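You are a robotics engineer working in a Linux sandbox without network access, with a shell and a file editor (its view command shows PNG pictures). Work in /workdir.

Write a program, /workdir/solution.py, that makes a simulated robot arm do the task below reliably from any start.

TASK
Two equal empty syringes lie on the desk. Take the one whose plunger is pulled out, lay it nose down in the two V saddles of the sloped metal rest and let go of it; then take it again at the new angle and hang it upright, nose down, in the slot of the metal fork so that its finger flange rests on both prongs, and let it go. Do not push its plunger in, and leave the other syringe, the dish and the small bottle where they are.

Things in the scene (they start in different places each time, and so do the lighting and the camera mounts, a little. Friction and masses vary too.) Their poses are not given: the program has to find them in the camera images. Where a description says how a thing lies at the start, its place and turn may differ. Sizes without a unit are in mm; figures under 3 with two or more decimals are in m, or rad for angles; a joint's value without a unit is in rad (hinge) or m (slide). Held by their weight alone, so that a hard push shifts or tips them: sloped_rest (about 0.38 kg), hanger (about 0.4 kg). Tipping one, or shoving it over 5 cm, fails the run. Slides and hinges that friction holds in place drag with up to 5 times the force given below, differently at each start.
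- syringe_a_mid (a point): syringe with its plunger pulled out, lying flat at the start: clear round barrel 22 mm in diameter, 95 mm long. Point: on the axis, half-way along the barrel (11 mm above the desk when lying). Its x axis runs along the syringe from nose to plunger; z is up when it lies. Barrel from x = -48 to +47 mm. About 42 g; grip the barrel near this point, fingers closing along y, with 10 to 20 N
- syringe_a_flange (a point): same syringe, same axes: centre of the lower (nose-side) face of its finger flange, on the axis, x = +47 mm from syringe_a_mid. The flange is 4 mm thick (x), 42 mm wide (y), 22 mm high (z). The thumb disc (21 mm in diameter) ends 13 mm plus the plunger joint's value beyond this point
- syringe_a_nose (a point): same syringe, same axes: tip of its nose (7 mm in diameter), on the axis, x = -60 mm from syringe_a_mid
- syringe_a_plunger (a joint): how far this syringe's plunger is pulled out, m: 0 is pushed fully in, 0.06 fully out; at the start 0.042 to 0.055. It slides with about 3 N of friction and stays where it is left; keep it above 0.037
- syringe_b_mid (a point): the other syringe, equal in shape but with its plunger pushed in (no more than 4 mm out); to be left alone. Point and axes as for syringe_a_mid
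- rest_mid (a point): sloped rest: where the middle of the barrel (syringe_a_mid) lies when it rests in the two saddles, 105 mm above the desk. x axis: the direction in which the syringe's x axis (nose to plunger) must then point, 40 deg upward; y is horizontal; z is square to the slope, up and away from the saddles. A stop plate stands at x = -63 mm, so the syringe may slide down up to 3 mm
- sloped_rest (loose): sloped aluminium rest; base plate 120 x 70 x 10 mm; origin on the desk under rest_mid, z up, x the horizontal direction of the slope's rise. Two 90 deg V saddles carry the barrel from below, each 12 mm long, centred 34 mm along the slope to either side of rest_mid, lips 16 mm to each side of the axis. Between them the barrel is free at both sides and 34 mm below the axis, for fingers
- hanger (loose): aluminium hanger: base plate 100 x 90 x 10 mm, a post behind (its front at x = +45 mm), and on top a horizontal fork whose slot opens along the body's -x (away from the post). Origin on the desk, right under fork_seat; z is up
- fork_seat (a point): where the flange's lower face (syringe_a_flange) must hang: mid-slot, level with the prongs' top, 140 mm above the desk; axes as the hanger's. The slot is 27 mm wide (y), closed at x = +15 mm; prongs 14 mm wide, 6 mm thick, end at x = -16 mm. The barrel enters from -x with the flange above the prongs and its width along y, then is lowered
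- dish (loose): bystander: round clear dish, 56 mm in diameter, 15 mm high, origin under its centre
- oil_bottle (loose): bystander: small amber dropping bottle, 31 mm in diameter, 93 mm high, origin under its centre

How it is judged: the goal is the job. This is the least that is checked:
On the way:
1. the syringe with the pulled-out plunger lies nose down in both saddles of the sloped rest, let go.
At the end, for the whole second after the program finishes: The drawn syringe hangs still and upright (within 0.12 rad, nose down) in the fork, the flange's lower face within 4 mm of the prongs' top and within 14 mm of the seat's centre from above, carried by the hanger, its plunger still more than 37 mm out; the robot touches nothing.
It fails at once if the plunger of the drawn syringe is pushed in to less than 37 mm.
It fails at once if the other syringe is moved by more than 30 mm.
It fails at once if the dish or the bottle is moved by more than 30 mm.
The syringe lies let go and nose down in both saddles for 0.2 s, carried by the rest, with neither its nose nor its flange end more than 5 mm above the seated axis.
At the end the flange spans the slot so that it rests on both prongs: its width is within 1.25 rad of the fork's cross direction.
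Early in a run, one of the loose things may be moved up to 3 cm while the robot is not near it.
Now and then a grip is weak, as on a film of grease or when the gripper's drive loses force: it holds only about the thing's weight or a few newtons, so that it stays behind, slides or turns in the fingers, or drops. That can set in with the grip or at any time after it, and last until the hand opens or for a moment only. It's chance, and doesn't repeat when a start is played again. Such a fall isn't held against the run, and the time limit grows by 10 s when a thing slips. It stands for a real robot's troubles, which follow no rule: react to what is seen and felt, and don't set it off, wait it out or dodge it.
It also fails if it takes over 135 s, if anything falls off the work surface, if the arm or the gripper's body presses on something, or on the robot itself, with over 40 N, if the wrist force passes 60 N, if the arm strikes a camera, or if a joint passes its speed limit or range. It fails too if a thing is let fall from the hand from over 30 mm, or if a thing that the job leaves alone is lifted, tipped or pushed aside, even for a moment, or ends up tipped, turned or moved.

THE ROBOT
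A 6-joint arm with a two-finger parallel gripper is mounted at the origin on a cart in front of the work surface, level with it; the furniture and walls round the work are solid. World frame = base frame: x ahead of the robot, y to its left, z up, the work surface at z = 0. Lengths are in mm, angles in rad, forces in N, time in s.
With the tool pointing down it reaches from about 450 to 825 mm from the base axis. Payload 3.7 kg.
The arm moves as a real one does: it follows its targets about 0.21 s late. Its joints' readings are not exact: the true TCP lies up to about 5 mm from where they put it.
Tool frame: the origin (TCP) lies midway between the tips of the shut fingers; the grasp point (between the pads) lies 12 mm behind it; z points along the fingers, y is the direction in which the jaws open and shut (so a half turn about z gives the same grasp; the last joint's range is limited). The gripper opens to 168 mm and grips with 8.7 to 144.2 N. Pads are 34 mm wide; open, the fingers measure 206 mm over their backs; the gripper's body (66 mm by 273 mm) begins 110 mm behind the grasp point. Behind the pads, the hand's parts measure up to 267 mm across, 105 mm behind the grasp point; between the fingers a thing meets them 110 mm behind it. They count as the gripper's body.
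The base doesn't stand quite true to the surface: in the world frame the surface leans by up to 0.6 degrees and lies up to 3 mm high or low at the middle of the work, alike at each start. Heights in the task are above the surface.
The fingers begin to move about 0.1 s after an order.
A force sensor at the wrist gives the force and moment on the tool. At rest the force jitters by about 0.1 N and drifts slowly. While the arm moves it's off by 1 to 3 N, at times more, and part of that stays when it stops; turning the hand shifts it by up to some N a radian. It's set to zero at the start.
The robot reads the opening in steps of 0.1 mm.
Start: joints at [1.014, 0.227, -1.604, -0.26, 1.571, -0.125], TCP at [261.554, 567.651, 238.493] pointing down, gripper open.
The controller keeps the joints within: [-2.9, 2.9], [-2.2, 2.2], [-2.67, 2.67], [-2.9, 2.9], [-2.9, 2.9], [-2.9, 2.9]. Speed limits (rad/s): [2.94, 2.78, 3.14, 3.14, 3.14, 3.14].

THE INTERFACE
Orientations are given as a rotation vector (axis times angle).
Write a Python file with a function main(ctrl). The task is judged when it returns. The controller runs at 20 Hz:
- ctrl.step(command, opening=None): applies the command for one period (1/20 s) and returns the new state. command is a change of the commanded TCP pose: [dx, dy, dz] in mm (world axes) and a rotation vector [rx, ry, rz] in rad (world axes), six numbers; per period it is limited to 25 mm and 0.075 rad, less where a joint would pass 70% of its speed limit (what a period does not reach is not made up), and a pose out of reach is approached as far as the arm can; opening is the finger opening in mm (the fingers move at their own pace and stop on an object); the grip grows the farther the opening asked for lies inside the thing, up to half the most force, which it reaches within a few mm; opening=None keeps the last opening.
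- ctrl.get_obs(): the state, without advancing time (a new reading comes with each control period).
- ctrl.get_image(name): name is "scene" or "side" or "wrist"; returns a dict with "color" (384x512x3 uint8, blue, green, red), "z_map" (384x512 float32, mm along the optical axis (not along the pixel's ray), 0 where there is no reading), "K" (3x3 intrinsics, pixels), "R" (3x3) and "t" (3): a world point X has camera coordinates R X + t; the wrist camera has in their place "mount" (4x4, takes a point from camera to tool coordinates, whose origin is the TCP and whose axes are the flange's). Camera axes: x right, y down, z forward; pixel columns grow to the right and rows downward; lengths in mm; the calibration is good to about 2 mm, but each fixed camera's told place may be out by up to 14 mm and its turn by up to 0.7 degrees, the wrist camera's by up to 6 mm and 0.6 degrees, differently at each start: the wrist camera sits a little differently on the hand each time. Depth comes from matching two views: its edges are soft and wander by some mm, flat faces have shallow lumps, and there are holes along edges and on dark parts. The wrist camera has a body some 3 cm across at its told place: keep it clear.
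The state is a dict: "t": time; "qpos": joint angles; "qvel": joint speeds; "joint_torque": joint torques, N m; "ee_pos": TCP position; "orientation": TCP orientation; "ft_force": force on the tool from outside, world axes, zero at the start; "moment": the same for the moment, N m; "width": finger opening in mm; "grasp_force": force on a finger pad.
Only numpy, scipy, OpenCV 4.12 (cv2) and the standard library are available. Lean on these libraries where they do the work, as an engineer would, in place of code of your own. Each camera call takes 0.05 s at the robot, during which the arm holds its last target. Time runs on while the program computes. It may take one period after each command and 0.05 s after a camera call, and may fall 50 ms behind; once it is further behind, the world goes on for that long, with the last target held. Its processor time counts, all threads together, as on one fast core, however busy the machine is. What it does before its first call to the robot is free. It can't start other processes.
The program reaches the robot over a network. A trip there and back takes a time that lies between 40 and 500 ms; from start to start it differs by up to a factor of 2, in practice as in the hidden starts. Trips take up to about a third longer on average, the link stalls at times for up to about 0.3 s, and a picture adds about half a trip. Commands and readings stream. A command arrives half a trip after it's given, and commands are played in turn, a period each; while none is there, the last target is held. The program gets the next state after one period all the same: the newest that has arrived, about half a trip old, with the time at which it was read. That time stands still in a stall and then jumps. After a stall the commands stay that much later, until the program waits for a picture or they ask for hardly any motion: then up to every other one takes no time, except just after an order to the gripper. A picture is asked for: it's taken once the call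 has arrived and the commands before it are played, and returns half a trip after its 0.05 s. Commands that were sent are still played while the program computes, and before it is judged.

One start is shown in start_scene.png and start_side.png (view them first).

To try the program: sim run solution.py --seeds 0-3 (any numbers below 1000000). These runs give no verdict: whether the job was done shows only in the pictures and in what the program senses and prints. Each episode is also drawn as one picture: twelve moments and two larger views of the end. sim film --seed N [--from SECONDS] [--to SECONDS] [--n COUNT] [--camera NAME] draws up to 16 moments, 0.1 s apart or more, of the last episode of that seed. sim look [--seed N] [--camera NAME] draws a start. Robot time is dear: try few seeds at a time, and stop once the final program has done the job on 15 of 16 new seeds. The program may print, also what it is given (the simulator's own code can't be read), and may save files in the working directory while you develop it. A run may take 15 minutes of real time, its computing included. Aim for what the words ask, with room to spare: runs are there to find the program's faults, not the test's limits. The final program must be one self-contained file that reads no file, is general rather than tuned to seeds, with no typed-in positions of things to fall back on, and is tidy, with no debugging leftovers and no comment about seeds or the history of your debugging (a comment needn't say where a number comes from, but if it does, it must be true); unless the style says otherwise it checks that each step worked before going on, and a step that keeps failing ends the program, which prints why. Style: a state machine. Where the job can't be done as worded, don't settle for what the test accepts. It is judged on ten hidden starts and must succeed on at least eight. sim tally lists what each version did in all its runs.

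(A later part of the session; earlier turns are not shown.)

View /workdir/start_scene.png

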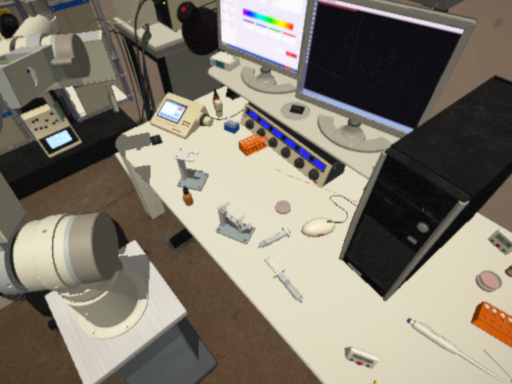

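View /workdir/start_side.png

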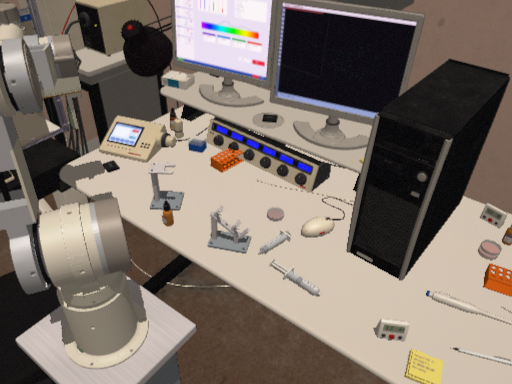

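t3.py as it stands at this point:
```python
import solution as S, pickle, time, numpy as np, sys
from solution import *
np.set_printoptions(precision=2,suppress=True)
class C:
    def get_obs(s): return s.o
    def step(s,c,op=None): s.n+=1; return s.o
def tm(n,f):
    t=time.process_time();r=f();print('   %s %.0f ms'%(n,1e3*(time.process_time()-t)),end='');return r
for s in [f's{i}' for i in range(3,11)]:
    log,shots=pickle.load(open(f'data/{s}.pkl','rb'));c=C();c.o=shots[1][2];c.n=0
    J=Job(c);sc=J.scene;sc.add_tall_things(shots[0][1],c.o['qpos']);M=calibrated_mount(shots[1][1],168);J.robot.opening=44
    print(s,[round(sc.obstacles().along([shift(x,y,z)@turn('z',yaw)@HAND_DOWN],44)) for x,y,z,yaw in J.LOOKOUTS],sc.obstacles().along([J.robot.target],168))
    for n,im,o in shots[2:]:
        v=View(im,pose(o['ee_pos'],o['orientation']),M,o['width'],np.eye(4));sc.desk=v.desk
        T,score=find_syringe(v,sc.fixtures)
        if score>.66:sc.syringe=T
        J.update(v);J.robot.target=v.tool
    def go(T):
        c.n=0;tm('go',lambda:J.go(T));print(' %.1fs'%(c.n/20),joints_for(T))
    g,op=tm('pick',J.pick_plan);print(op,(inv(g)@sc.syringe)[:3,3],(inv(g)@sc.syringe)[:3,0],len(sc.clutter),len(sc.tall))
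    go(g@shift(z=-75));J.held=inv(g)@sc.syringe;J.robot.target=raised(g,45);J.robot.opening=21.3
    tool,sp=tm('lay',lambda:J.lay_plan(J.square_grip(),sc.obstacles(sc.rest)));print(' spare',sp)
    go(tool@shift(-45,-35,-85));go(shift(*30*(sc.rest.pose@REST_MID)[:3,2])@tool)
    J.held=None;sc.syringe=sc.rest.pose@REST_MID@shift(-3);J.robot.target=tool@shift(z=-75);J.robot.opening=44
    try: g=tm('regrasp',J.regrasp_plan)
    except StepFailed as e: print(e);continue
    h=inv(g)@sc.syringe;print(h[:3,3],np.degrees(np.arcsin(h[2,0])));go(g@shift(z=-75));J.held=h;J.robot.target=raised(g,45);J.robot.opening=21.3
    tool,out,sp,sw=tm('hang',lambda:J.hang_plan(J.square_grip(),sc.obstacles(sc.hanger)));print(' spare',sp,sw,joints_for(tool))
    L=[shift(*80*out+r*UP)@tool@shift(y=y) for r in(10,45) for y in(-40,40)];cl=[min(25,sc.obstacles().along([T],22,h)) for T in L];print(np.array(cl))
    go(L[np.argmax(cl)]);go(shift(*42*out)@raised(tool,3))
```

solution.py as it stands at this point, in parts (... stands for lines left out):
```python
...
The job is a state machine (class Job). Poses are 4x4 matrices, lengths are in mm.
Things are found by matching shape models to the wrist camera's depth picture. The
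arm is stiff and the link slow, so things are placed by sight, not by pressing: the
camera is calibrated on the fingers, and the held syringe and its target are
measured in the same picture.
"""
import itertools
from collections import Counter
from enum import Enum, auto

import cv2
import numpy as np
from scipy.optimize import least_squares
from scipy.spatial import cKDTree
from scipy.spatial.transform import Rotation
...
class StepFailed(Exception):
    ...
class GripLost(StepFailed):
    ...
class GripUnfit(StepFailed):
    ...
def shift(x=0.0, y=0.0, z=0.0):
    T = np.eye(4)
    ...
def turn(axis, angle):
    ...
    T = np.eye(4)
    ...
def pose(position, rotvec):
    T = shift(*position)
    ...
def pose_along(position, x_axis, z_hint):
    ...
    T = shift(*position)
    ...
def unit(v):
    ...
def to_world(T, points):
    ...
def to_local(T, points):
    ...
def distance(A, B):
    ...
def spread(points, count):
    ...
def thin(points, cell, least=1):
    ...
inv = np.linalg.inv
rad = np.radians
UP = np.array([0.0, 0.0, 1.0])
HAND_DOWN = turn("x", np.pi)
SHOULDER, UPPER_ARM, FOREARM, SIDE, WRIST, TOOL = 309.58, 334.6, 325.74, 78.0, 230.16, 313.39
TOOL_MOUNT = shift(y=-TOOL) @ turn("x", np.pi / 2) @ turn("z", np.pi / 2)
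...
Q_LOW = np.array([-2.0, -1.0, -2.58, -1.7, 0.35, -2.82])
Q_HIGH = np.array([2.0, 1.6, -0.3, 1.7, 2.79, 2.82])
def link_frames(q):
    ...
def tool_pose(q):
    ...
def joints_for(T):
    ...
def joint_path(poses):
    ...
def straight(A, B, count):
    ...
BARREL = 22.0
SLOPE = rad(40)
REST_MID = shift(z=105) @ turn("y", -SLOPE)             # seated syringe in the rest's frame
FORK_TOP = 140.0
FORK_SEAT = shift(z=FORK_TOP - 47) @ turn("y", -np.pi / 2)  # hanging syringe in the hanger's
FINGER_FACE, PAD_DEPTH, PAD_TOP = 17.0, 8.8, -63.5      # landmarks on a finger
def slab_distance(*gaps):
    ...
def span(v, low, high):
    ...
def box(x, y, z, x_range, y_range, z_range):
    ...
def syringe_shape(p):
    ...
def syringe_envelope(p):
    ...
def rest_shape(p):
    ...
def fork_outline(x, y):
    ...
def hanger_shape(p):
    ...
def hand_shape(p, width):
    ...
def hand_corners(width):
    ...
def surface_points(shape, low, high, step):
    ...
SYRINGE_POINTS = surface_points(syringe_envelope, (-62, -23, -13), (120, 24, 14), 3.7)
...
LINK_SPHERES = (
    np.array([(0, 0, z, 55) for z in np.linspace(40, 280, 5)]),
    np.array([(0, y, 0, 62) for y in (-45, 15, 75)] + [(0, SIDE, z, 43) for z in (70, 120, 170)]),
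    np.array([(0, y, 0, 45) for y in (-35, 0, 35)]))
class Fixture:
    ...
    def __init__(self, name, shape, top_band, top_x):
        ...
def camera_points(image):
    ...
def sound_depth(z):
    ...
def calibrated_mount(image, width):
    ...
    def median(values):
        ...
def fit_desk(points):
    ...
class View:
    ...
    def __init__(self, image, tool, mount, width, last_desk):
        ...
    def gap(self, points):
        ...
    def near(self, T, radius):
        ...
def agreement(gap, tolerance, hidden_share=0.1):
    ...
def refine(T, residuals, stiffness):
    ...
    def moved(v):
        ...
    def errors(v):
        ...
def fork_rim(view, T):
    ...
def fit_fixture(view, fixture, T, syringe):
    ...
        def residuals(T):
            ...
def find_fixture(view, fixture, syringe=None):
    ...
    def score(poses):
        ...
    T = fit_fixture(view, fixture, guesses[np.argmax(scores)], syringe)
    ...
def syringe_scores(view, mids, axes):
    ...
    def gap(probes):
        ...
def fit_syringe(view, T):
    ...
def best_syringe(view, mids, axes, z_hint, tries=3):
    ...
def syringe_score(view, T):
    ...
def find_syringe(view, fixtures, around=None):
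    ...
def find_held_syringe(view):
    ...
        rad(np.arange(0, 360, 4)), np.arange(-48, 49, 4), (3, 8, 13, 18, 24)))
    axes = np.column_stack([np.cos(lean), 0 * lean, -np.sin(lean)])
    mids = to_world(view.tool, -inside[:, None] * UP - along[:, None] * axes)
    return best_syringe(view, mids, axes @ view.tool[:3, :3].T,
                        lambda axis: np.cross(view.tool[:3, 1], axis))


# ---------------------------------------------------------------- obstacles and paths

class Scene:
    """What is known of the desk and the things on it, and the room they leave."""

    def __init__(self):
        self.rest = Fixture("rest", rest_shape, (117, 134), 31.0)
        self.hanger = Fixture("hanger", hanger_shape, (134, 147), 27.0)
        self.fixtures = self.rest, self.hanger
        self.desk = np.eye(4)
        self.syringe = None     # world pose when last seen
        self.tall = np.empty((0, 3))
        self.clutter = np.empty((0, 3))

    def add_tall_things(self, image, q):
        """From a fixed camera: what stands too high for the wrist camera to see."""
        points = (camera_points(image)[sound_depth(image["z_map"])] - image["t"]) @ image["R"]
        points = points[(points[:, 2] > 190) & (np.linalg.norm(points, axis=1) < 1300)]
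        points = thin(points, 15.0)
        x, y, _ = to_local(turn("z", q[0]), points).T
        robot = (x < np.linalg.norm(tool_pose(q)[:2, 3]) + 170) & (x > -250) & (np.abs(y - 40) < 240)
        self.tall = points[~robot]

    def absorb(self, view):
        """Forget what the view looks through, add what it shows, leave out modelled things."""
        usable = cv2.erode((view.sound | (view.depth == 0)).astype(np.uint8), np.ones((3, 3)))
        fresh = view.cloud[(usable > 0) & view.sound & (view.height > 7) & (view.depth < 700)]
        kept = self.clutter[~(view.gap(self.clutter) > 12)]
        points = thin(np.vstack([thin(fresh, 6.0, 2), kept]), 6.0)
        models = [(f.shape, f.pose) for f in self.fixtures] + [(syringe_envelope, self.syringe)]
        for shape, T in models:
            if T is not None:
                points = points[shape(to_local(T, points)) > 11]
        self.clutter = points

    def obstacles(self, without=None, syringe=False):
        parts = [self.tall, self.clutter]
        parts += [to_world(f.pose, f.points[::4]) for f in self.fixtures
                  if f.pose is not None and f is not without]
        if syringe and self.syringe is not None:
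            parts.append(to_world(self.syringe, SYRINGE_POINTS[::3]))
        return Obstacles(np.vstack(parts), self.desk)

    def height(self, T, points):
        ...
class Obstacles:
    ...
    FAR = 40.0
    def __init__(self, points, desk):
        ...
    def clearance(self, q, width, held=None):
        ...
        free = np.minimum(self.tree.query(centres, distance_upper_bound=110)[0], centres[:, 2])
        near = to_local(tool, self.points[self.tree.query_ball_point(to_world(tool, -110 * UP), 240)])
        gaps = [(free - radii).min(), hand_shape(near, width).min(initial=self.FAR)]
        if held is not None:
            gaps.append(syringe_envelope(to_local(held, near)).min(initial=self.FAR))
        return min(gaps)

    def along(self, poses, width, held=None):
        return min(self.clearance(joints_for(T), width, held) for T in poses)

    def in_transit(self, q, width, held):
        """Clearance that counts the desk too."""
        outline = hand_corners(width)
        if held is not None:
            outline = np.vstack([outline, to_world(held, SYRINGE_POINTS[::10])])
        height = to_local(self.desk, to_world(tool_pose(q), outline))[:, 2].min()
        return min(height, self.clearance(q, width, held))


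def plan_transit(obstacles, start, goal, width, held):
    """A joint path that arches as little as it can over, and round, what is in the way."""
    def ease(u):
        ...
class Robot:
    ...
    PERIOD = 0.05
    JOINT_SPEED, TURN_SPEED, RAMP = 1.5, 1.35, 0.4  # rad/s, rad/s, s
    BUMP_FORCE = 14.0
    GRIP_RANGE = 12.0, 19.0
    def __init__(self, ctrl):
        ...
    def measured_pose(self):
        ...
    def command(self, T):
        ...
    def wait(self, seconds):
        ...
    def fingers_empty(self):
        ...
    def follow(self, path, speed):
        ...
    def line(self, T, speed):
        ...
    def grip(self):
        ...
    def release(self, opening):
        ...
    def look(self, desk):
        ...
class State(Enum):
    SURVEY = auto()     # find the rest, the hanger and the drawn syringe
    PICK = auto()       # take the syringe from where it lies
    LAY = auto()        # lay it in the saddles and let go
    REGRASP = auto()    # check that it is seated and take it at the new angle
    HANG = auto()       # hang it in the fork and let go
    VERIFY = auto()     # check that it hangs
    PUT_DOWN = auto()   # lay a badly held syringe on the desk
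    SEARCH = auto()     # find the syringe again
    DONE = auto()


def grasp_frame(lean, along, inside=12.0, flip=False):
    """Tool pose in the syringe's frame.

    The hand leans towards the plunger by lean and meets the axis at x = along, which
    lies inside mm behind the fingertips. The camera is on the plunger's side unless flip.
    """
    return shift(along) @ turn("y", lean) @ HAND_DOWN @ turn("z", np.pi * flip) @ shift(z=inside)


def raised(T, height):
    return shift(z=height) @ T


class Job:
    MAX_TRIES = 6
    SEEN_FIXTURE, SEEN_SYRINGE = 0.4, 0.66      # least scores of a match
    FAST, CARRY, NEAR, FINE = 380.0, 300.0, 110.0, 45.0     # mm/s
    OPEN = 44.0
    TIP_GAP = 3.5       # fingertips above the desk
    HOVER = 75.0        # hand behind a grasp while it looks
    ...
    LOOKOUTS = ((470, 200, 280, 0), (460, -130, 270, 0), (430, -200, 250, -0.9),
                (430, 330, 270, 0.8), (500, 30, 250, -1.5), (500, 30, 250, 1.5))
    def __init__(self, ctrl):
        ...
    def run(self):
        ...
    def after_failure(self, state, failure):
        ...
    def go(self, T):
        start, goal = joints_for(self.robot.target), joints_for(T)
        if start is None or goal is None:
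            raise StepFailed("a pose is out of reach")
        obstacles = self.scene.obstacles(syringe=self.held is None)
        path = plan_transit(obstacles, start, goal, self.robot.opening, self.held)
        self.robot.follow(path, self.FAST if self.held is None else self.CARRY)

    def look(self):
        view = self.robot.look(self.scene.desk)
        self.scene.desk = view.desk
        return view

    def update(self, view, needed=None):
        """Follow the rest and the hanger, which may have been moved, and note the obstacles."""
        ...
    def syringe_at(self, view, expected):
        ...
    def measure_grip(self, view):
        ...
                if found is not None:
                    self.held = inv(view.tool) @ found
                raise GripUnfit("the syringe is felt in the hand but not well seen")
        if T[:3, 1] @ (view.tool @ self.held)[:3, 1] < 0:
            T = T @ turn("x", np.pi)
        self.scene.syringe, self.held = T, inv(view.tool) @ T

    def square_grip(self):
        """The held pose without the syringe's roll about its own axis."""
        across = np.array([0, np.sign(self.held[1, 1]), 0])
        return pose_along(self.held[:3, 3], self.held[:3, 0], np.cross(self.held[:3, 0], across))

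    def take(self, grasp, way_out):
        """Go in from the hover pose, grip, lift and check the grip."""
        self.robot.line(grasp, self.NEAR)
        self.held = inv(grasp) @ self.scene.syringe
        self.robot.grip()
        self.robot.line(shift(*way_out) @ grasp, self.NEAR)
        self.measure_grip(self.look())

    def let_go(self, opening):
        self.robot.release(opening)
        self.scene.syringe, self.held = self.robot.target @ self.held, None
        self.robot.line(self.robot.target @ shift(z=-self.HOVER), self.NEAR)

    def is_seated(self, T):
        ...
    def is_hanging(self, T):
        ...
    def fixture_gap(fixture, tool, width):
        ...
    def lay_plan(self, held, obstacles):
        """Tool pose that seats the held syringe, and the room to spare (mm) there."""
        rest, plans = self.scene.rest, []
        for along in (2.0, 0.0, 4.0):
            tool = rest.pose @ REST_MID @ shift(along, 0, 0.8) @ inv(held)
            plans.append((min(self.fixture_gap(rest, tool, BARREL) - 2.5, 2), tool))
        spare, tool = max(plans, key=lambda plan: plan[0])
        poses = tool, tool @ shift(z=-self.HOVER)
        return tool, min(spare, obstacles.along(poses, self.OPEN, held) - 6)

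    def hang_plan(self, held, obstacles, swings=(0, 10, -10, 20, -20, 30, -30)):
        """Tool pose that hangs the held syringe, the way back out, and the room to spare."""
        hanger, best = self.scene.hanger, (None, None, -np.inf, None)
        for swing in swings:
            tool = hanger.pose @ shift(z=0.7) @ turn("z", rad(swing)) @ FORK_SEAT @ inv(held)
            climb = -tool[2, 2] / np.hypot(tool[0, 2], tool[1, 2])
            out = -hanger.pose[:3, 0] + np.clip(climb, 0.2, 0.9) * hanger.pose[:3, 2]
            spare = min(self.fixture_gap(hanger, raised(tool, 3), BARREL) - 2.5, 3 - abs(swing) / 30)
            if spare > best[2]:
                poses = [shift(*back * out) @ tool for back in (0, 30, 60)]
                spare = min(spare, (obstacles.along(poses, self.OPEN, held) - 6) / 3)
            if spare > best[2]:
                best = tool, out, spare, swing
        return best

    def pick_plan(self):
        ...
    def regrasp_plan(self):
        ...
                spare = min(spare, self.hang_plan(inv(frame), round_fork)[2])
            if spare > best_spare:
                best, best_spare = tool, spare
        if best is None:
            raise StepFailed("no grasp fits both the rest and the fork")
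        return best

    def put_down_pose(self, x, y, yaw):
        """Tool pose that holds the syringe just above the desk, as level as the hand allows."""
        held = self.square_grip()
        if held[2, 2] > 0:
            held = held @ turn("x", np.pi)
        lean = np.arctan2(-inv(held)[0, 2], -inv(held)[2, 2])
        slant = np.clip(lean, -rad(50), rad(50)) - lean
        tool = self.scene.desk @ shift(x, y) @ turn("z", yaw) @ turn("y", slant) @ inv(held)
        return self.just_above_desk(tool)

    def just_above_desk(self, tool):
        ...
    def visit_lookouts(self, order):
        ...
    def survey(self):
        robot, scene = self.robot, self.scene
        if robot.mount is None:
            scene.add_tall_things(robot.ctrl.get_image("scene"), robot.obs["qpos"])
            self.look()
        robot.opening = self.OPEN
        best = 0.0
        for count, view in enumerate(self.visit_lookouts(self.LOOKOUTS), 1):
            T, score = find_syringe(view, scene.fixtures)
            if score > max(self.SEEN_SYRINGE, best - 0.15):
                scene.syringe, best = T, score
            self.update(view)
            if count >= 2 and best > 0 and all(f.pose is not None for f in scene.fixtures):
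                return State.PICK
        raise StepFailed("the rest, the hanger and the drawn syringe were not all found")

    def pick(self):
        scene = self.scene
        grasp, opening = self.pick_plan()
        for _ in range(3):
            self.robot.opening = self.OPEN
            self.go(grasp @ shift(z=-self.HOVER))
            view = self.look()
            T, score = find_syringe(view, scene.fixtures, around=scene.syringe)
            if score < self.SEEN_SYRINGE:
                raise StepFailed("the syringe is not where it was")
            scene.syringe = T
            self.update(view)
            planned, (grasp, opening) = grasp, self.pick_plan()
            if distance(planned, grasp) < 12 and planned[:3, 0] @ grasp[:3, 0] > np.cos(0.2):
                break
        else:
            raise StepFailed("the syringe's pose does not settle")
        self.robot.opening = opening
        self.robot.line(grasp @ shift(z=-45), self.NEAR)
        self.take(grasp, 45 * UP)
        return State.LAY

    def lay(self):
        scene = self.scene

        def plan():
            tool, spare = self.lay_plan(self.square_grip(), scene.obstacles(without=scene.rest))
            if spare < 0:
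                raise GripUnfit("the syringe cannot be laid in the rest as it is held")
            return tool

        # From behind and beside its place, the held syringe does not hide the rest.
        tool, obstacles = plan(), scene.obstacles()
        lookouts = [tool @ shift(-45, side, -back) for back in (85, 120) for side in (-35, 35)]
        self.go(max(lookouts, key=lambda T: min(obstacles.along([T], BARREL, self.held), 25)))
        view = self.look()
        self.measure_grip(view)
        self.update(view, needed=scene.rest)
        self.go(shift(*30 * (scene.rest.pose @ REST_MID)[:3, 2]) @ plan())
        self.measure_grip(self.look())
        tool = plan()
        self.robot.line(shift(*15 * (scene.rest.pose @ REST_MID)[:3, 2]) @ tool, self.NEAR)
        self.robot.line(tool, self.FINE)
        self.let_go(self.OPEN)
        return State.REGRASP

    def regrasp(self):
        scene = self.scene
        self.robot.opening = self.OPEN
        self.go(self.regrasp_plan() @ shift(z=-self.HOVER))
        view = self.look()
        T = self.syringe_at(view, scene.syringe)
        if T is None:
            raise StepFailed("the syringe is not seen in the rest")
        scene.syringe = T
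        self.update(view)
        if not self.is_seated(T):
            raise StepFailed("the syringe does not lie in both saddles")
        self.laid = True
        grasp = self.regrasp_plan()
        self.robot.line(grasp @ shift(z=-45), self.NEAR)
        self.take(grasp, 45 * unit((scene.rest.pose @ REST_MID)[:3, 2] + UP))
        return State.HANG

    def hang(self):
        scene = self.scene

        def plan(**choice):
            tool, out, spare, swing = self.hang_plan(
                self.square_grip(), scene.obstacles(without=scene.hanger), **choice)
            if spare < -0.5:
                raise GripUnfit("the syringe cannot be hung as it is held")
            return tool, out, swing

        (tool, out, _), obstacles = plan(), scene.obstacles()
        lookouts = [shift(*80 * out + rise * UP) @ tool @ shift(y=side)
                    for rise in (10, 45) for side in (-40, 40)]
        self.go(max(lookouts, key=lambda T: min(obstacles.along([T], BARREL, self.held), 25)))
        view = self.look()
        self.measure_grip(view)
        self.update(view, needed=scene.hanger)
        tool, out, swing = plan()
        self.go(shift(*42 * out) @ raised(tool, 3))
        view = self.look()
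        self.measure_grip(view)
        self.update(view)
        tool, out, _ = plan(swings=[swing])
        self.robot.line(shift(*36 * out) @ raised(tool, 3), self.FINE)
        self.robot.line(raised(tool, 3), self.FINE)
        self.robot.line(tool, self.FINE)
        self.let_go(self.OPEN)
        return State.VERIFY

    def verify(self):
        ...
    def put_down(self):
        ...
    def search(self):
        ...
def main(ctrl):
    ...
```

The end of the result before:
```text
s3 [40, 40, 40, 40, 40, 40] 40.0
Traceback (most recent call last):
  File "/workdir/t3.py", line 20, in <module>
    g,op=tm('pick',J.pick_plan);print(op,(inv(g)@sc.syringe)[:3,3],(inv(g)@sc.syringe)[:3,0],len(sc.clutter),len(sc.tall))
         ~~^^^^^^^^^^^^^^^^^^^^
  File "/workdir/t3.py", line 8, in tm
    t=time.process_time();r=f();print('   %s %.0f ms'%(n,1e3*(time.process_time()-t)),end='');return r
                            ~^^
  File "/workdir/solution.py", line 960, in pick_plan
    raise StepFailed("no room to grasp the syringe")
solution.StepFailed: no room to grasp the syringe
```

```bash
cd /workdir; sed -i 's/view.gap(self.clutter) > 12/view.gap(self.clutter) > 4/' solution.py; OPENBLAS_NUM_THREADS=1 python3 t3.py; wc solution.py
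```

```text
s3 [40, 40, 40, 40, 40, 40] 40.0
   pick 12 ms44.0 [ 0.    0.   -7.07] [ 1. -0. -0.] 2557 3037
   go 22 ms 1.8s [-0.55  0.28 -2.1  -0.81  1.57  1.16]
   lay 4 ms spare 2
   go 284 ms 3.6s [-0.47  0.71 -1.06  0.34  2.04 -2.49]
   go 22 ms 0.8s [-0.36  0.67 -1.2   0.19  2.1  -2.39]
   regrasp 114 ms[ -1.9    0.   -14.38] -18.0
   go 18 ms 0.8s [-0.28  0.47 -1.43 -0.1   1.89 -2.21]
   hang 8 ms spare 2.0 -30 [-0.02  0.97 -1.06  0.35  2.69 -2.43]
[22.18  -inf 15.53  -inf]
   go 136 ms 1.5s [-0.11  1.04 -0.76  0.69  2.62 -2.56]
   go 23 ms 0.6s [-0.06  1.06 -0.79  0.57  2.66 -2.49]
s4 [40, 40, 40, 40, 40, 40] 40.0
   pick 15 ms44.0 [ 0.    0.   -7.22] [1. 0. 0.] 2641 2893
   go 19 ms 1.0s [-0.23  0.16 -2.26 -0.86  1.57 -0.51]
   lay 5 ms spare 2
   go 73 ms 2.2s [-0.34  0.34 -1.63  0.15  2.03 -2.51]
   go 17 ms 0.8s [-0.21  0.32 -1.74  0.    2.09 -2.39]
   regrasp 89 ms[ -3.68   0.   -13.44] -23.0
   go 18 ms 0.8s [-0.06  0.08 -1.95 -0.3   1.83 -2.12]
   hang 6 ms spare 2.7870880732259735 0 [ 0.02  0.94 -0.97  0.54  2.47 -2.57]
[ 25. -inf  25. -inf]
   go 76 ms 1.4s [-0.11  0.96 -0.76  0.82  2.38 -2.69]
   go 22 ms 0.7s [-0.03  1.01 -0.76  0.72  2.44 -2.62]
s5 [40, 40, 40, 40, 40, 40] 40.0
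 1182  6337 51757 solution.py
Traceback (most recent call last):
  File "/workdir/t3.py", line 20, in <module>
    g,op=tm('pick',J.pick_plan);print(op,(inv(g)@sc.syringe)[:3,3],(inv(g)@sc.syringe)[:3,0],len(sc.clutter),len(sc.tall))
         ~~^^^^^^^^^^^^^^^^^^^^
  File "/workdir/t3.py", line 8, in tm
    t=time.process_time();r=f();print('   %s %.0f ms'%(n,1e3*(time.process_time()-t)),end='');return r
                            ~^^
  File "/workdir/solution.py", line 960, in pick_plan
    raise StepFailed("no room to grasp the syringe")
solution.StepFailed: no room to grasp the syringe
```

```bash
cd /workdir; cat > ed.py <<'E'
class Ed:
    def __init__(s): s.s=open('solution.py').read()
    def rep(s,a,b):
        assert s.s.count(a)==1,(s.s.count(a),a)
        s.s=s.s.replace(a,b)
    def between(s,a,b,new):
        i=s.s.index(a);j=s.s.index(b,i);s.s=s.s[:i]+new+s.s[j:]
    def save(s): open('solution.py','w').write(s.s)
E
python3 - <<'E'
from ed import *
e=Ed()
e.rep('''        self.tall = np.empty((0, 3))
        self.clutter''','''        self.overview = np.empty((0, 3))
        self.clutter''')
e.between('    def add_tall_things','    def absorb','''    def set_overview(self, image, q):
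        """A fixed camera's cloud, for what stands too high for the wrist camera to see."""
        points = (camera_points(image)[sound_depth(image["z_map"])] - image["t"]) @ image["R"]
        x, y, _ = to_local(turn("z", q[0]), points).T
        robot = (x < np.linalg.norm(tool_pose(q)[:2, 3]) + 170) & (x > -250) & (np.abs(y - 40) < 240)
        points = points[~robot & (np.linalg.norm(points, axis=1) < 1300)]
        desk = fit_desk(points[np.linalg.norm(points, axis=1) < 850])
        points = points if desk is None else to_local(desk, points)
        self.overview = np.vstack([thin(points[points[:, 2] > OVERVIEW_FLOOR], 12.0),
                                   thin(points[np.abs(points[:, 2] - 75) < 60], 5.0)])

    def align_overview(self):
        """Slide the fixed camera's cloud over the desk onto what the wrist camera has seen."""
        seen = [self.clutter] + [to_world(f.pose, f.points) for f in self.fixtures]
        tree = cKDTree(to_local(self.desk, np.vstack(seen)))
        low = self.overview[(self.overview[:, 2] < OVERVIEW_FLOOR)
                            & (np.linalg.norm(self.overview, axis=1) < 850)]
        centre = low.mean(axis=0)
        low = spread(low, 700) - centre

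        def placed(v):
            return shift(*centre) @ shift(v[0], v[1]) @ turn("z", v[2] / 300)

        v = np.zeros(3)
        for reach in (25.0, 10.0, 5.0):
            v = least_squares(lambda v: np.minimum(tree.query(to_world(placed(v), low))[0], reach),
                              v + 1, diff_step=0.1, ftol=1e-4, max_nfev=20).x
        self.overview = to_world(self.desk @ placed(v), self.overview - centre)

''')
e.rep('parts = [self.tall, self.clutter]','parts = [self.overview[self.overview[:, 2] > OVERVIEW_FLOOR], self.clutter]')
e.rep('''obstacles and paths

''','''obstacles and paths

OVERVIEW_FLOOR = 170.0      # the fixed camera's points count as obstacles above this height


''')
e.rep('scene.add_tall_things(','scene.set_overview(')
e.rep('''for f in scene.fixtures):
                return State.PICK''','''for f in scene.fixtures):
                scene.align_overview()
                return State.PICK''')
e.rep('''    def along(self, poses, width, held=None):
        return min(self.clearance(joints_for(T), width, held) for T in poses)
''','''    def along(self, poses, width, held=None):
        """Least clearance over some tool poses; negative if any is blocked or out of reach."""
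        least = self.FAR
        for T in poses:
            least = min(least, self.clearance(joints_for(T), width, held))
            if least < 0:
                break
        return least
''')
e.between('    def square_grip','    def take','')
e.rep('''def raised(T, height):''','''def squared(held):
    """A held syringe's pose without its roll about its own axis, and that roll."""
    across = np.array([0, np.sign(held[1, 1]), 0])
    square = pose_along(held[:3, 3], held[:3, 0], np.cross(held[:3, 0], across))
    return square, np.arcsin(square[:3, 2] @ held[:3, 1])


def raised(T, height):''')
e.rep('''        rest, plans = self.scene.rest, []
''','''        rest, held, plans = self.scene.rest, squared(held)[0], []
''')
e.between('    def hang_plan','    def put_down_pose','''    def hang_plan(self, held, obstacles, swings=range(-50, 51, 10)):
        """The best way to hang the held syringe, the hand swung round it by one of swings."""
        hanger, best = self.scene.hanger, HangPlan(None, None, None, -np.inf)
        held, roll = squared(held)
        for askew, swing in sorted((abs(swing + np.degrees(roll)), swing) for swing in swings):
            # A flange that is askew in the fork counts as room lost.
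            spare = 3 - askew / 20 - abs(swing) / 100
            tool = hanger.pose @ shift(z=0.7) @ turn("z", rad(swing)) @ FORK_SEAT @ inv(held)
            if spare <= best.spare or joints_for(tool) is None:
                continue
            # Backing out along the fingers' slope keeps their distance from the prongs.
            climb = -tool[2, 2] / np.hypot(tool[0, 2], tool[1, 2]) * np.cos(rad(swing))
            out = -hanger.pose[:3, 0] + np.clip(climb, 0.1, 0.9) * hanger.pose[:3, 2]
            poses = [shift(*back * out) @ raised(tool, 3) for back in (0, 15, 30, 70)]
            spare = min(spare, *(self.fixture_gap(hanger, T, BARREL) - 2.5 for T in poses[:3]))
            if spare > best.spare:
                poses.append(tool @ shift(z=-self.HOVER))
                spare = min(spare, (obstacles.along(poses, self.OPEN, held) - 6) / 3)
            if spare > best.spare:
                best = HangPlan(tool, out, swing, spare)
        return best

    def pick_options(self):
        """Grasps on the lying syringe, plainest first: cost, tool pose, opening, held pose.

        A skewed grasp turns the syringe on the desk as the fingers close; it keeps the
        gripper's long body clear of tall things.
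        """
        scene = self.scene
        T = pose_along(scene.syringe[:3, 3], scene.syringe[:3, 0], scene.desk[:3, 2])
        if abs(T[:3, 0] @ scene.desk[:3, 2]) < 0.04:
            T = pose_along(T[:3, 3], unit(np.cross(T[:3, 1], scene.desk[:3, 2])), scene.desk[:3, 2])
        for cost, lean, along, roll, skew, play, flip in PICK_OPTIONS:
            opening = BARREL / np.cos(skew) + 34 * np.tan(abs(skew)) + play
            tool = (T @ shift(along) @ turn("z", skew) @ turn("x", roll)
                    @ grasp_frame(lean, 0, flip=flip))
            short = self.TIP_GAP - scene.height(tool, hand_corners(opening))
            deepest = 12 - max(0, short) / max(-tool[2, 2], 0.3)
            for inside in {deepest, min(deepest, 6.0)}:
                # The pads are grooved: the barrel must cross the lands at both their edges.
                if inside - 13.5 * np.tan(abs(lean)) >= 3:
                    yield (cost + (deepest - inside) / 2, tool @ shift(z=inside - 12), opening,
                           inv(turn("x", roll) @ grasp_frame(lean, along, inside, flip)))

    def pick_plan(self):
        """The grasp with most room for its cost; one that does not fit the rest comes last."""
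        obstacles, round_rest = self.scene.obstacles(), self.scene.obstacles(without=self.scene.rest)
        best, best_merit, ample = None, -np.inf, 16.0
        for cost, tool, opening, held in self.pick_options():
            if ample - cost < best_merit - 3:
                break
            room = obstacles.along([tool], opening, held)
            if room > 3 and min(room, ample) - cost > best_merit:
                above = [tool @ shift(z=-back) for back in (35, self.HOVER)]
                room = min(room, obstacles.along(above, opening))
            if room > 3 and min(room, ample) - cost > best_merit:
                merit = min(room, ample) - cost - 15 * (self.lay_plan(held, round_rest)[1] < 0)
                if merit > best_merit:
                    best, best_merit = (tool, opening, held), merit
        if best is None:
            raise StepFailed("no room to grasp the syringe")
        return best

    def regrasp_plan(self):
        """The grasp on the seated syringe that leaves most room here and at the fork.

        Where the arm cannot face the fork squarely, the hand is rolled about the barrel
        now, so that the flange still comes to lie across the slot.
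        """
        scene = self.scene
        seat = scene.rest.pose @ REST_MID
        T = pose_along(to_world(seat, to_local(seat, scene.syringe[:3, 3]) * (1, 0, 0)),
                       seat[:3, 0], scene.syringe[:3, 2] * np.sign(scene.syringe[2, 2]))
        upright = turn("x", -np.arcsin(T[:3, 1] @ seat[:3, 2]))
        round_rest, round_fork = scene.obstacles(scene.rest), scene.obstacles(scene.hanger)
        best, best_spare = None, 0.0
        for roll, lean in itertools.product((0, -12, 12, -24, 24, -36), (27, 21, 33, 15, 38)):
            ceiling = 2.8 - abs(roll) / 40
            if ceiling <= best_spare:
                break
            frames = [upright @ turn("x", rad(roll)) @ grasp_frame(rad(lean), along, inside=15.0)
                      for along in (-4, -3, -2, -1, 0, 1, 2, 3, 4, 5)]
            gaps = np.array([self.fixture_gap(scene.rest, T @ frame, BARREL) - 2.5 for frame in frames])
            k = np.argmax(gaps >= min(gaps.max(), ceiling))     # as far from the flange as fits
            tool = T @ frames[k]
            spare = min(gaps[k], ceiling, round_rest.along((tool, tool @ shift(z=-self.HOVER)), self.OPEN) - 6)
            if spare > best_spare:
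                spare = min(spare, self.hang_plan(inv(frames[k]), round_fork).spare)
            if spare > best_spare:
                best, best_spare = (tool, inv(frames[k])), spare
        if best is None:
            raise StepFailed("no grasp fits both the rest and the fork")
        return best

''')
e.rep('''def grasp_frame(''','''HangPlan = namedtuple("HangPlan", "tool out swing spare")

PICK_OPTIONS = sorted(
    (abs(lean) / 3 + abs(along) / 3 + abs(roll) / 2 + abs(skew) / 6 + (22 - play) / 6 + 2.5 * flip,
     rad(lean), along, rad(roll), rad(skew), play, flip)
    for lean, along, roll, skew, play, flip in itertools.product(
        (0, 7, -7, 25, -25), (0, 5, -5, 18, -18, 26, -31), (0, 5, -5, 25, -25),
        (0, 12, -12, 24, -24, 36, -36, 48, -48), (22, 11), (False, True))
    if skew == 0 or (lean == roll == 0 and along < 20))


def grasp_frame(''')
e.rep('import Counter','import Counter, namedtuple')
e.rep('held = self.square_grip()\n','held = squared(self.held)[0]\n')
e.rep('self.lay_plan(self.square_grip(), ','self.lay_plan(self.held, ')
e.between('    def take(','    def let_go','''    def take(self, grasp, held, way_out):
        """Go in from the hover pose, grip, lift and check the grip."""
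        self.robot.line(grasp @ shift(z=-45), self.NEAR)
        self.robot.line(grasp, self.NEAR)
        self.held = held
        self.robot.grip()
        self.robot.line(shift(*way_out) @ grasp, self.NEAR)
        self.measure_grip(self.look())

''')
e.rep('''        grasp, opening = self.pick_plan()
        for _ in range(3):
            self.robot.opening = self.OPEN
''','''        grasp, opening, held = self.pick_plan()
        for _ in range(3):
            self.robot.opening = max(opening, self.OPEN)
''')
e.rep('planned, (grasp, opening) = grasp','planned, (grasp, opening, held) = grasp')
e.rep('''            if distance(planned, grasp) < 12 and planned[:3, 0] @ grasp[:3, 0] > np.cos(0.2):
                break
        else:
            raise StepFailed("the syringe's pose does not settle")
        self.robot.opening = opening
        self.robot.line(grasp @ shift(z=-45), self.NEAR)
        self.take(grasp, 45 * UP)
''','''            if distance(planned, grasp) < 12 and planned[:3, 0] @ grasp[:3, 0] > np.cos(0.15):
                break
        else:
            self.go(grasp @ shift(z=-self.HOVER))
        self.robot.opening = opening
        self.take(grasp, held, 45 * UP)
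''')
e.rep('self.go(self.regrasp_plan() @','self.go(self.regrasp_plan()[0] @')
e.rep('''        grasp = self.regrasp_plan()
        self.robot.line(grasp @ shift(z=-45), self.NEAR)
        self.take(grasp, 45''','''        grasp, held = self.regrasp_plan()
        if grasp[:3, 2] @ self.robot.target[:3, 2] < np.cos(0.05):
            self.go(grasp @ shift(z=-self.HOVER))
        self.take(grasp, held, 45''')
e.between('        def plan(**choice):','        self.let_go(self.OPEN)\n        return State.VERIFY','''        def plan(**choice):
            found = self.hang_plan(self.held, scene.obstacles(without=scene.hanger), **choice)
            if found.spare < -0.5:
                raise GripUnfit("the syringe cannot be hung as it is held")
            return found

        tool, out, _, _ = plan()
        self.go_to_roomiest([shift(*back * out + rise * UP) @ tool @ shift(y=side)
                             for back, rise in ((80, 10), (80, 45), (70, 0)) for side in (40, -40, 0)])
        view = self.look()
        self.measure_grip(view)
        self.update(view, needed=scene.hanger)
        tool, out, swing, _ = plan()
        self.go(shift(*42 * out) @ raised(tool, 3))
        view = self.look()
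        self.measure_grip(view)
        self.update(view)
        tool, out, _, _ = plan(swings=[swing])
        self.robot.line(shift(*36 * out) @ raised(tool, 3), self.FINE)
        self.robot.line(raised(tool, 3), self.FINE)
        self.robot.line(tool, self.FINE)
''')
e.between('        tool, obstacles = plan(), scene.obstacles()\n        lookouts = [tool @ shift(-45','        view = self.look()','''        tool = plan()
        self.go_to_roomiest([tool @ shift(-45, side, -back) for back in (85, 120) for side in (35, -35)])
''')
e.rep('''    def look(self):
''','''    def go_to_roomiest(self, poses):
        """Go to the first of the poses that has ample room, or else to the best of them."""
        obstacles = self.scene.obstacles()
        self.go(max(poses, key=lambda T: min(obstacles.along([T], BARREL, self.held), 20)))

    def look(self):
''')
e.save()
E
cat > t3.py <<'E'
import solution as S, pickle, time, numpy as np, sys
from solution import *
np.set_printoptions(precision=2,suppress=True)
class C:
    def get_obs(s): return s.o
    def step(s,c,op=None): s.n+=1; return s.o
V=True
def tm(n,f):
    t=time.process_time();r=f()
    if V:print('   %s %.0f ms'%(n,1e3*(time.process_time()-t)),end='')
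    return r
def pr(*a):
    if V:print(*a)
def load(s):
    log,shots=pickle.load(open(f'data/{s}.pkl','rb'));c=C();c.o=shots[1][2];c.n=0
    J=Job(c);sc=J.scene;sc.set_overview(shots[0][1],c.o['qpos']);M=calibrated_mount(shots[1][1],168);J.robot.opening=44
    for n,im,o in shots[2:]:
        v=View(im,pose(o['ee_pos'],o['orientation']),M,o['width'],np.eye(4));sc.desk=v.desk
        T,score=find_syringe(v,sc.fixtures)
        if score>.66:sc.syringe=T
        J.update(v);J.robot.target=v.tool
    def tower(P):
        P=P[(P[:,2]>170)&(P[:,2]<300)&(P[:,0]>520)&(P[:,0]<640)&(P[:,1]<-280)&(P[:,1]>-450)];return np.array([np.percentile(P[:,0],5),np.percentile(P[:,1],97)])
    a=tower(sc.overview);tm('align',sc.align_overview);pr(s,a,tower(sc.overview),tower(sc.clutter))
    return J,c
def dry(J,c,pick=True):
    sc=J.scene
    def go(T):
        c.n=0;tm('go',lambda:J.go_to_roomiest(T) if isinstance(T,list) else J.go(T));pr(' %.1fs'%(c.n/20),joints_for(J.robot.target))
    if pick:
      g,op,h=tm('pick',J.pick_plan);pr(op,h[:3,3],(inv(g)@sc.syringe)[:3,0],len(sc.clutter),len(sc.overview))
      go(g@shift(z=-75));J.held=h;J.robot.target=raised(g,45);J.robot.opening=21.3
    else: J.held=inv(grasp_frame(0,0,7.5));J.robot.opening=21.3
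    tool,sp=tm('lay',lambda:J.lay_plan(J.held,sc.obstacles(sc.rest)));pr(' spare',sp)
    if sp<0: raise GripUnfit('lay')
    go([tool @ shift(-45, side, -back) for back in (85, 120) for side in (35, -35)]);go(shift(*30*(sc.rest.pose@REST_MID)[:3,2])@tool)
    J.held=None;sc.syringe=sc.rest.pose@REST_MID@shift(-3);J.robot.target=tool@shift(z=-75);J.robot.opening=44
    g,h=tm('regrasp',J.regrasp_plan)
    pr(h[:3,3],np.degrees(np.arcsin(h[2,0])),np.degrees(squared(h)[1]));go(g@shift(z=-75));J.held=h;J.robot.target=raised(g,45);J.robot.opening=21.3
    tool,out,sw,sp=tm('hang',lambda:J.hang_plan(J.held,sc.obstacles(sc.hanger)));ask=np.degrees(np.arcsin((tool@h)[:3,1]@sc.hanger.pose[:3,0]));pr(' spare',sp,sw,joints_for(tool),'askew',ask)
    go([shift(*back * out + rise * UP) @ tool @ shift(y=side) for back, rise in ((80, 10), (80, 45), (70, 0)) for side in (40, -40, 0)]);go(shift(*42*out)@raised(tool,3))
    return sp,sw,ask
if __name__=='__main__':
  for s in [f's{i}' for i in range(3,11)]:
    try:dry(*load(s))
    except StepFailed as e: print('FAIL',e)
E
OPENBLAS_NUM_THREADS=1 python3 t3.py
```

```text
   align 328 mss3 [ 587.68 -342.56] [ 587.32 -346.38] [ 587.54 -341.14]
   pick 81 ms44.0 [ 0.    0.   -7.15] [ 1.  0. -0.] 2557 18305
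   go 34 ms 1.8s [-0.55  0.28 -2.1  -0.81  1.57  1.16]
   lay 4 ms spare 2
   go 334 ms 3.5s [-0.4   0.91 -0.72  0.44  2.08 -2.43]
   go 15 ms 0.8s [-0.36  0.67 -1.2   0.19  2.1  -2.39]
   regrasp 351 ms[ -0.93  -0.   -14.64] -21.0 24.000000094332034
   go 27 ms 1.3s [-0.37  0.24 -2.1  -0.91  2.05 -2.01]
   hang 17 ms spare 1.8000000047166016 -40 [-0.03  0.82 -1.56 -0.38  2.74 -2.04] askew 15.999999905667986
   go 132 ms 1.6s [-0.1   0.88 -1.21  0.05  2.71 -2.19]
   go 26 ms 0.6s [-0.07  0.84 -1.39 -0.15  2.72 -2.13]
   align 89 mss4 [ 575.47 -339.72] [ 596.62 -340.37] [ 587.4  -340.97]
   pick 18 ms44.0 [ 0.    0.   -7.24] [ 1. -0. -0.] 2641 18274
   go 12 ms 1.0s [-0.23  0.16 -2.26 -0.85  1.57 -0.51]
   lay 3 ms spare 2
   go 31 ms 1.9s [-0.26  0.49 -1.43  0.16  2.07 -2.44]
   go 14 ms 0.8s [-0.21  0.32 -1.74  0.    2.09 -2.39]
   regrasp 11 ms[ -2.67  -0.   -13.64] -27.0 1.0477466139273453e-07
   go 12 ms 0.8s [-0.02  0.05 -1.99 -0.36  1.77 -2.07]
   hang 7 ms spare 2.999999994761267 0 [ 0.03  0.87 -1.1   0.39  2.44 -2.49] askew -1.0477465938293017e-07
   go 50 ms 1.3s [-0.1   0.87 -0.9   0.68  2.35 -2.61]
   go 17 ms 0.7s [-0.02  0.92 -0.9   0.57  2.41 -2.54]
   align 138 mss5 [ 588.   -345.58] [ 602.28 -349.12] [ 587.13 -341.82]
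   pick 71 ms61.21977342762326 [ 0.    0.   -7.31] [ 0.91  0.41 -0.  ] 2494 18747
   go 12 ms 1.3s [-0.79  0.32 -2.05 -0.8   1.57  0.3 ]
   lay 4 ms spare 2
   go 234 ms 3.5s [-0.5   0.58 -1.24  0.33  1.98 -2.6 ]
   go 16 ms 0.8s [-0.48  0.38 -1.59  0.17  1.99 -2.58]
   regrasp 234 ms[ -0.93   0.   -14.64] -21.0 24.000000098505947
   go 19 ms 1.1s [-0.57 -0.15 -2.39 -0.66  2.06 -2.33]
   hang 7 ms spare 2.4000000049252974 -30 [-0.09  0.82 -1.3   0.22  2.61 -2.43] askew 5.999999901494047
   go 83 ms 1.5s [-0.18  0.86 -1.05  0.53  2.54 -2.54]
   go 24 ms 0.6s [-0.12  0.89 -1.08  0.41  2.58 -2.47]
   align 113 mss6 [ 597.87 -339.78] [ 596.92 -344.76] [ 587.51 -341.4 ]
   pick 14 ms44.0 [ 0.   -0.   -7.11] [ 1. -0. -0.] 2598 18275
   go 29 ms 2.0s [-0.6   0.1  -2.34 -0.87  1.57 -2.73]
   lay 5 ms spare 2
   go 37 ms 1.4s [-0.41  0.7  -1.07  0.33  2.04 -2.5 ]
   go 19 ms 0.8s [-0.38  0.5  -1.45  0.14  2.06 -2.46]
   regrasp 80 ms[ -1.78   0.   -14.09] -26.999999999999996 12.000000100170153
   go 16 ms 1.1s [-0.28  0.09 -2.08 -0.61  1.86 -2.11]
   hang 5 ms spare 2.7999999949914924 -10 [ 0.15  0.85 -1.12  0.45  2.39 -2.57] askew -2.00000010017017
   go 130 ms 1.6s [ 0.05  0.9  -0.84  0.75  2.31 -2.67]
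   go 14 ms 0.7s [ 0.11  0.93 -0.89  0.63  2.36 -2.61]
   align 54 mss7 [ 575.95 -344.02] [ 598.65 -336.9 ] [ 587.6  -341.12]
   pick 15 ms44.0 [ 0.    0.   -7.39] [ 1.  0. -0.] 2603 18402
   go 60 ms 3.1s [-0.75  0.42 -1.89 -0.74  1.57  2.75]
   lay 3 ms spare 2
   go 62 ms 4.9s [-0.46  0.29 -1.74  0.02  2.1  -2.36]
   go 13 ms 0.8s [-0.4   0.13 -2.01 -0.13  2.13 -2.29]
   regrasp 315 ms[ -1.78  -0.   -14.09] -27.0 12.000000092632709
   go 12 ms 0.9s [-0.22 -0.24 -2.43 -0.7   1.84 -1.86]
   hang 16 ms spare 0.8644387327165273 -30 [-0.1   0.44 -1.99 -0.26  2.55 -2.26] askew 17.999999907367283
   go 53 ms 1.4s [-0.16  0.57 -1.54  0.13  2.52 -2.34]
   go 15 ms 0.7s [-0.15  0.46 -1.83 -0.06  2.52 -2.33]
   align 87 mss8 [ 599.18 -352.63] [ 596.94 -340.22] [ 587.8  -343.33]
   pick 17 ms44.0 [ 0.    0.   -7.15] [ 1.  0. -0.] 2520 18500
   go 27 ms 2.3s [-0.29  0.19 -2.24 -0.86  1.56 -2.78]
   lay 4 ms spare 2
   go 19 ms 1.1s [-0.33  0.26 -1.77  0.03  2.08 -2.4 ]
   go 15 ms 0.8s [-0.27  0.1  -2.04 -0.11  2.11 -2.33]
   regrasp 86 ms[ -1.78  -0.   -14.09] -26.999999999999993 12.000000100112842
   go 12 ms 0.9s [-0.09 -0.3  -2.47 -0.68  1.84 -1.9 ]
   hang 5 ms spare 2.7999999949943577 -10 [ 0.08  0.82 -1.2   0.34  2.44 -2.49] askew -2.000000100112856
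   go 31 ms 1.9s [ 0.03  1.13 -0.44  0.83  2.4  -2.54]
   go 14 ms 0.8s [ 0.04  0.88 -1.    0.52  2.41 -2.53]
   align 132 mss9 [ 584.56 -339.75] [ 595.54 -350.47] [ 587.74 -343.06]
   pick 17 ms44.0 [ 0.    0.   -7.05] [ 1.   -0.   -0.01] 2581 18458
   go 13 ms 1.1s [-0.65  0.11 -2.34 -0.89  1.57 -0.59]
   lay 4 ms spare 2
   go 144 ms 2.1s [-0.5   0.51 -1.34  0.3   1.96 -2.64]
   go 14 ms 0.8s [-0.48  0.32 -1.68  0.16  1.97 -2.62]
   regrasp 11 ms[ -2.67  -0.   -13.64] -27.0 1.0374869093480505e-07
   go 13 ms 0.8s [-0.32 -0.05 -2.06 -0.29  1.73 -2.35]
   hang 5 ms spare 2.9999999948125655 0 [ 0.18  0.67 -1.53  0.07  2.5  -2.38] askew -1.037486969347271e-07
   go 60 ms 1.9s [ 0.1   0.79 -1.09  0.46  2.45 -2.48]
   go 15 ms 0.7s [ 0.12  0.67 -1.4   0.25  2.46 -2.45]
   align 124 mss10 [ 595.06 -337.76] [ 598.83 -343.77] [ 587.5 -340.8]
   pick 16 ms44.0 [ 0.    0.   -7.25] [ 1.  0. -0.] 2710 18957
   go 63 ms 2.8s [-0.62  0.24 -2.17 -0.84  1.58  2.26]
   lay 3 ms spare 2
   go 143 ms 4.1s [-0.28  0.84 -0.87  0.33  2.11 -2.36]
   go 14 ms 0.8s [-0.23  0.63 -1.29  0.09  2.13 -2.31]
   regrasp 12 ms[ -2.67  -0.   -13.64] -27.0 9.989894547908379e-08
   go 13 ms 0.8s [-0.07  0.39 -1.57 -0.3   1.78 -2.03]
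   hang 5 ms spare 2.9050794995379454 0 [-0.08  0.63 -1.49  0.3   2.39 -2.58] askew -9.989895380896529e-08
   go 58 ms 1.4s [-0.13  0.8  -1.    0.65  2.34 -2.63]
   go 16 ms 0.7s [-0.13  0.66 -1.33  0.46  2.35 -2.63]
```

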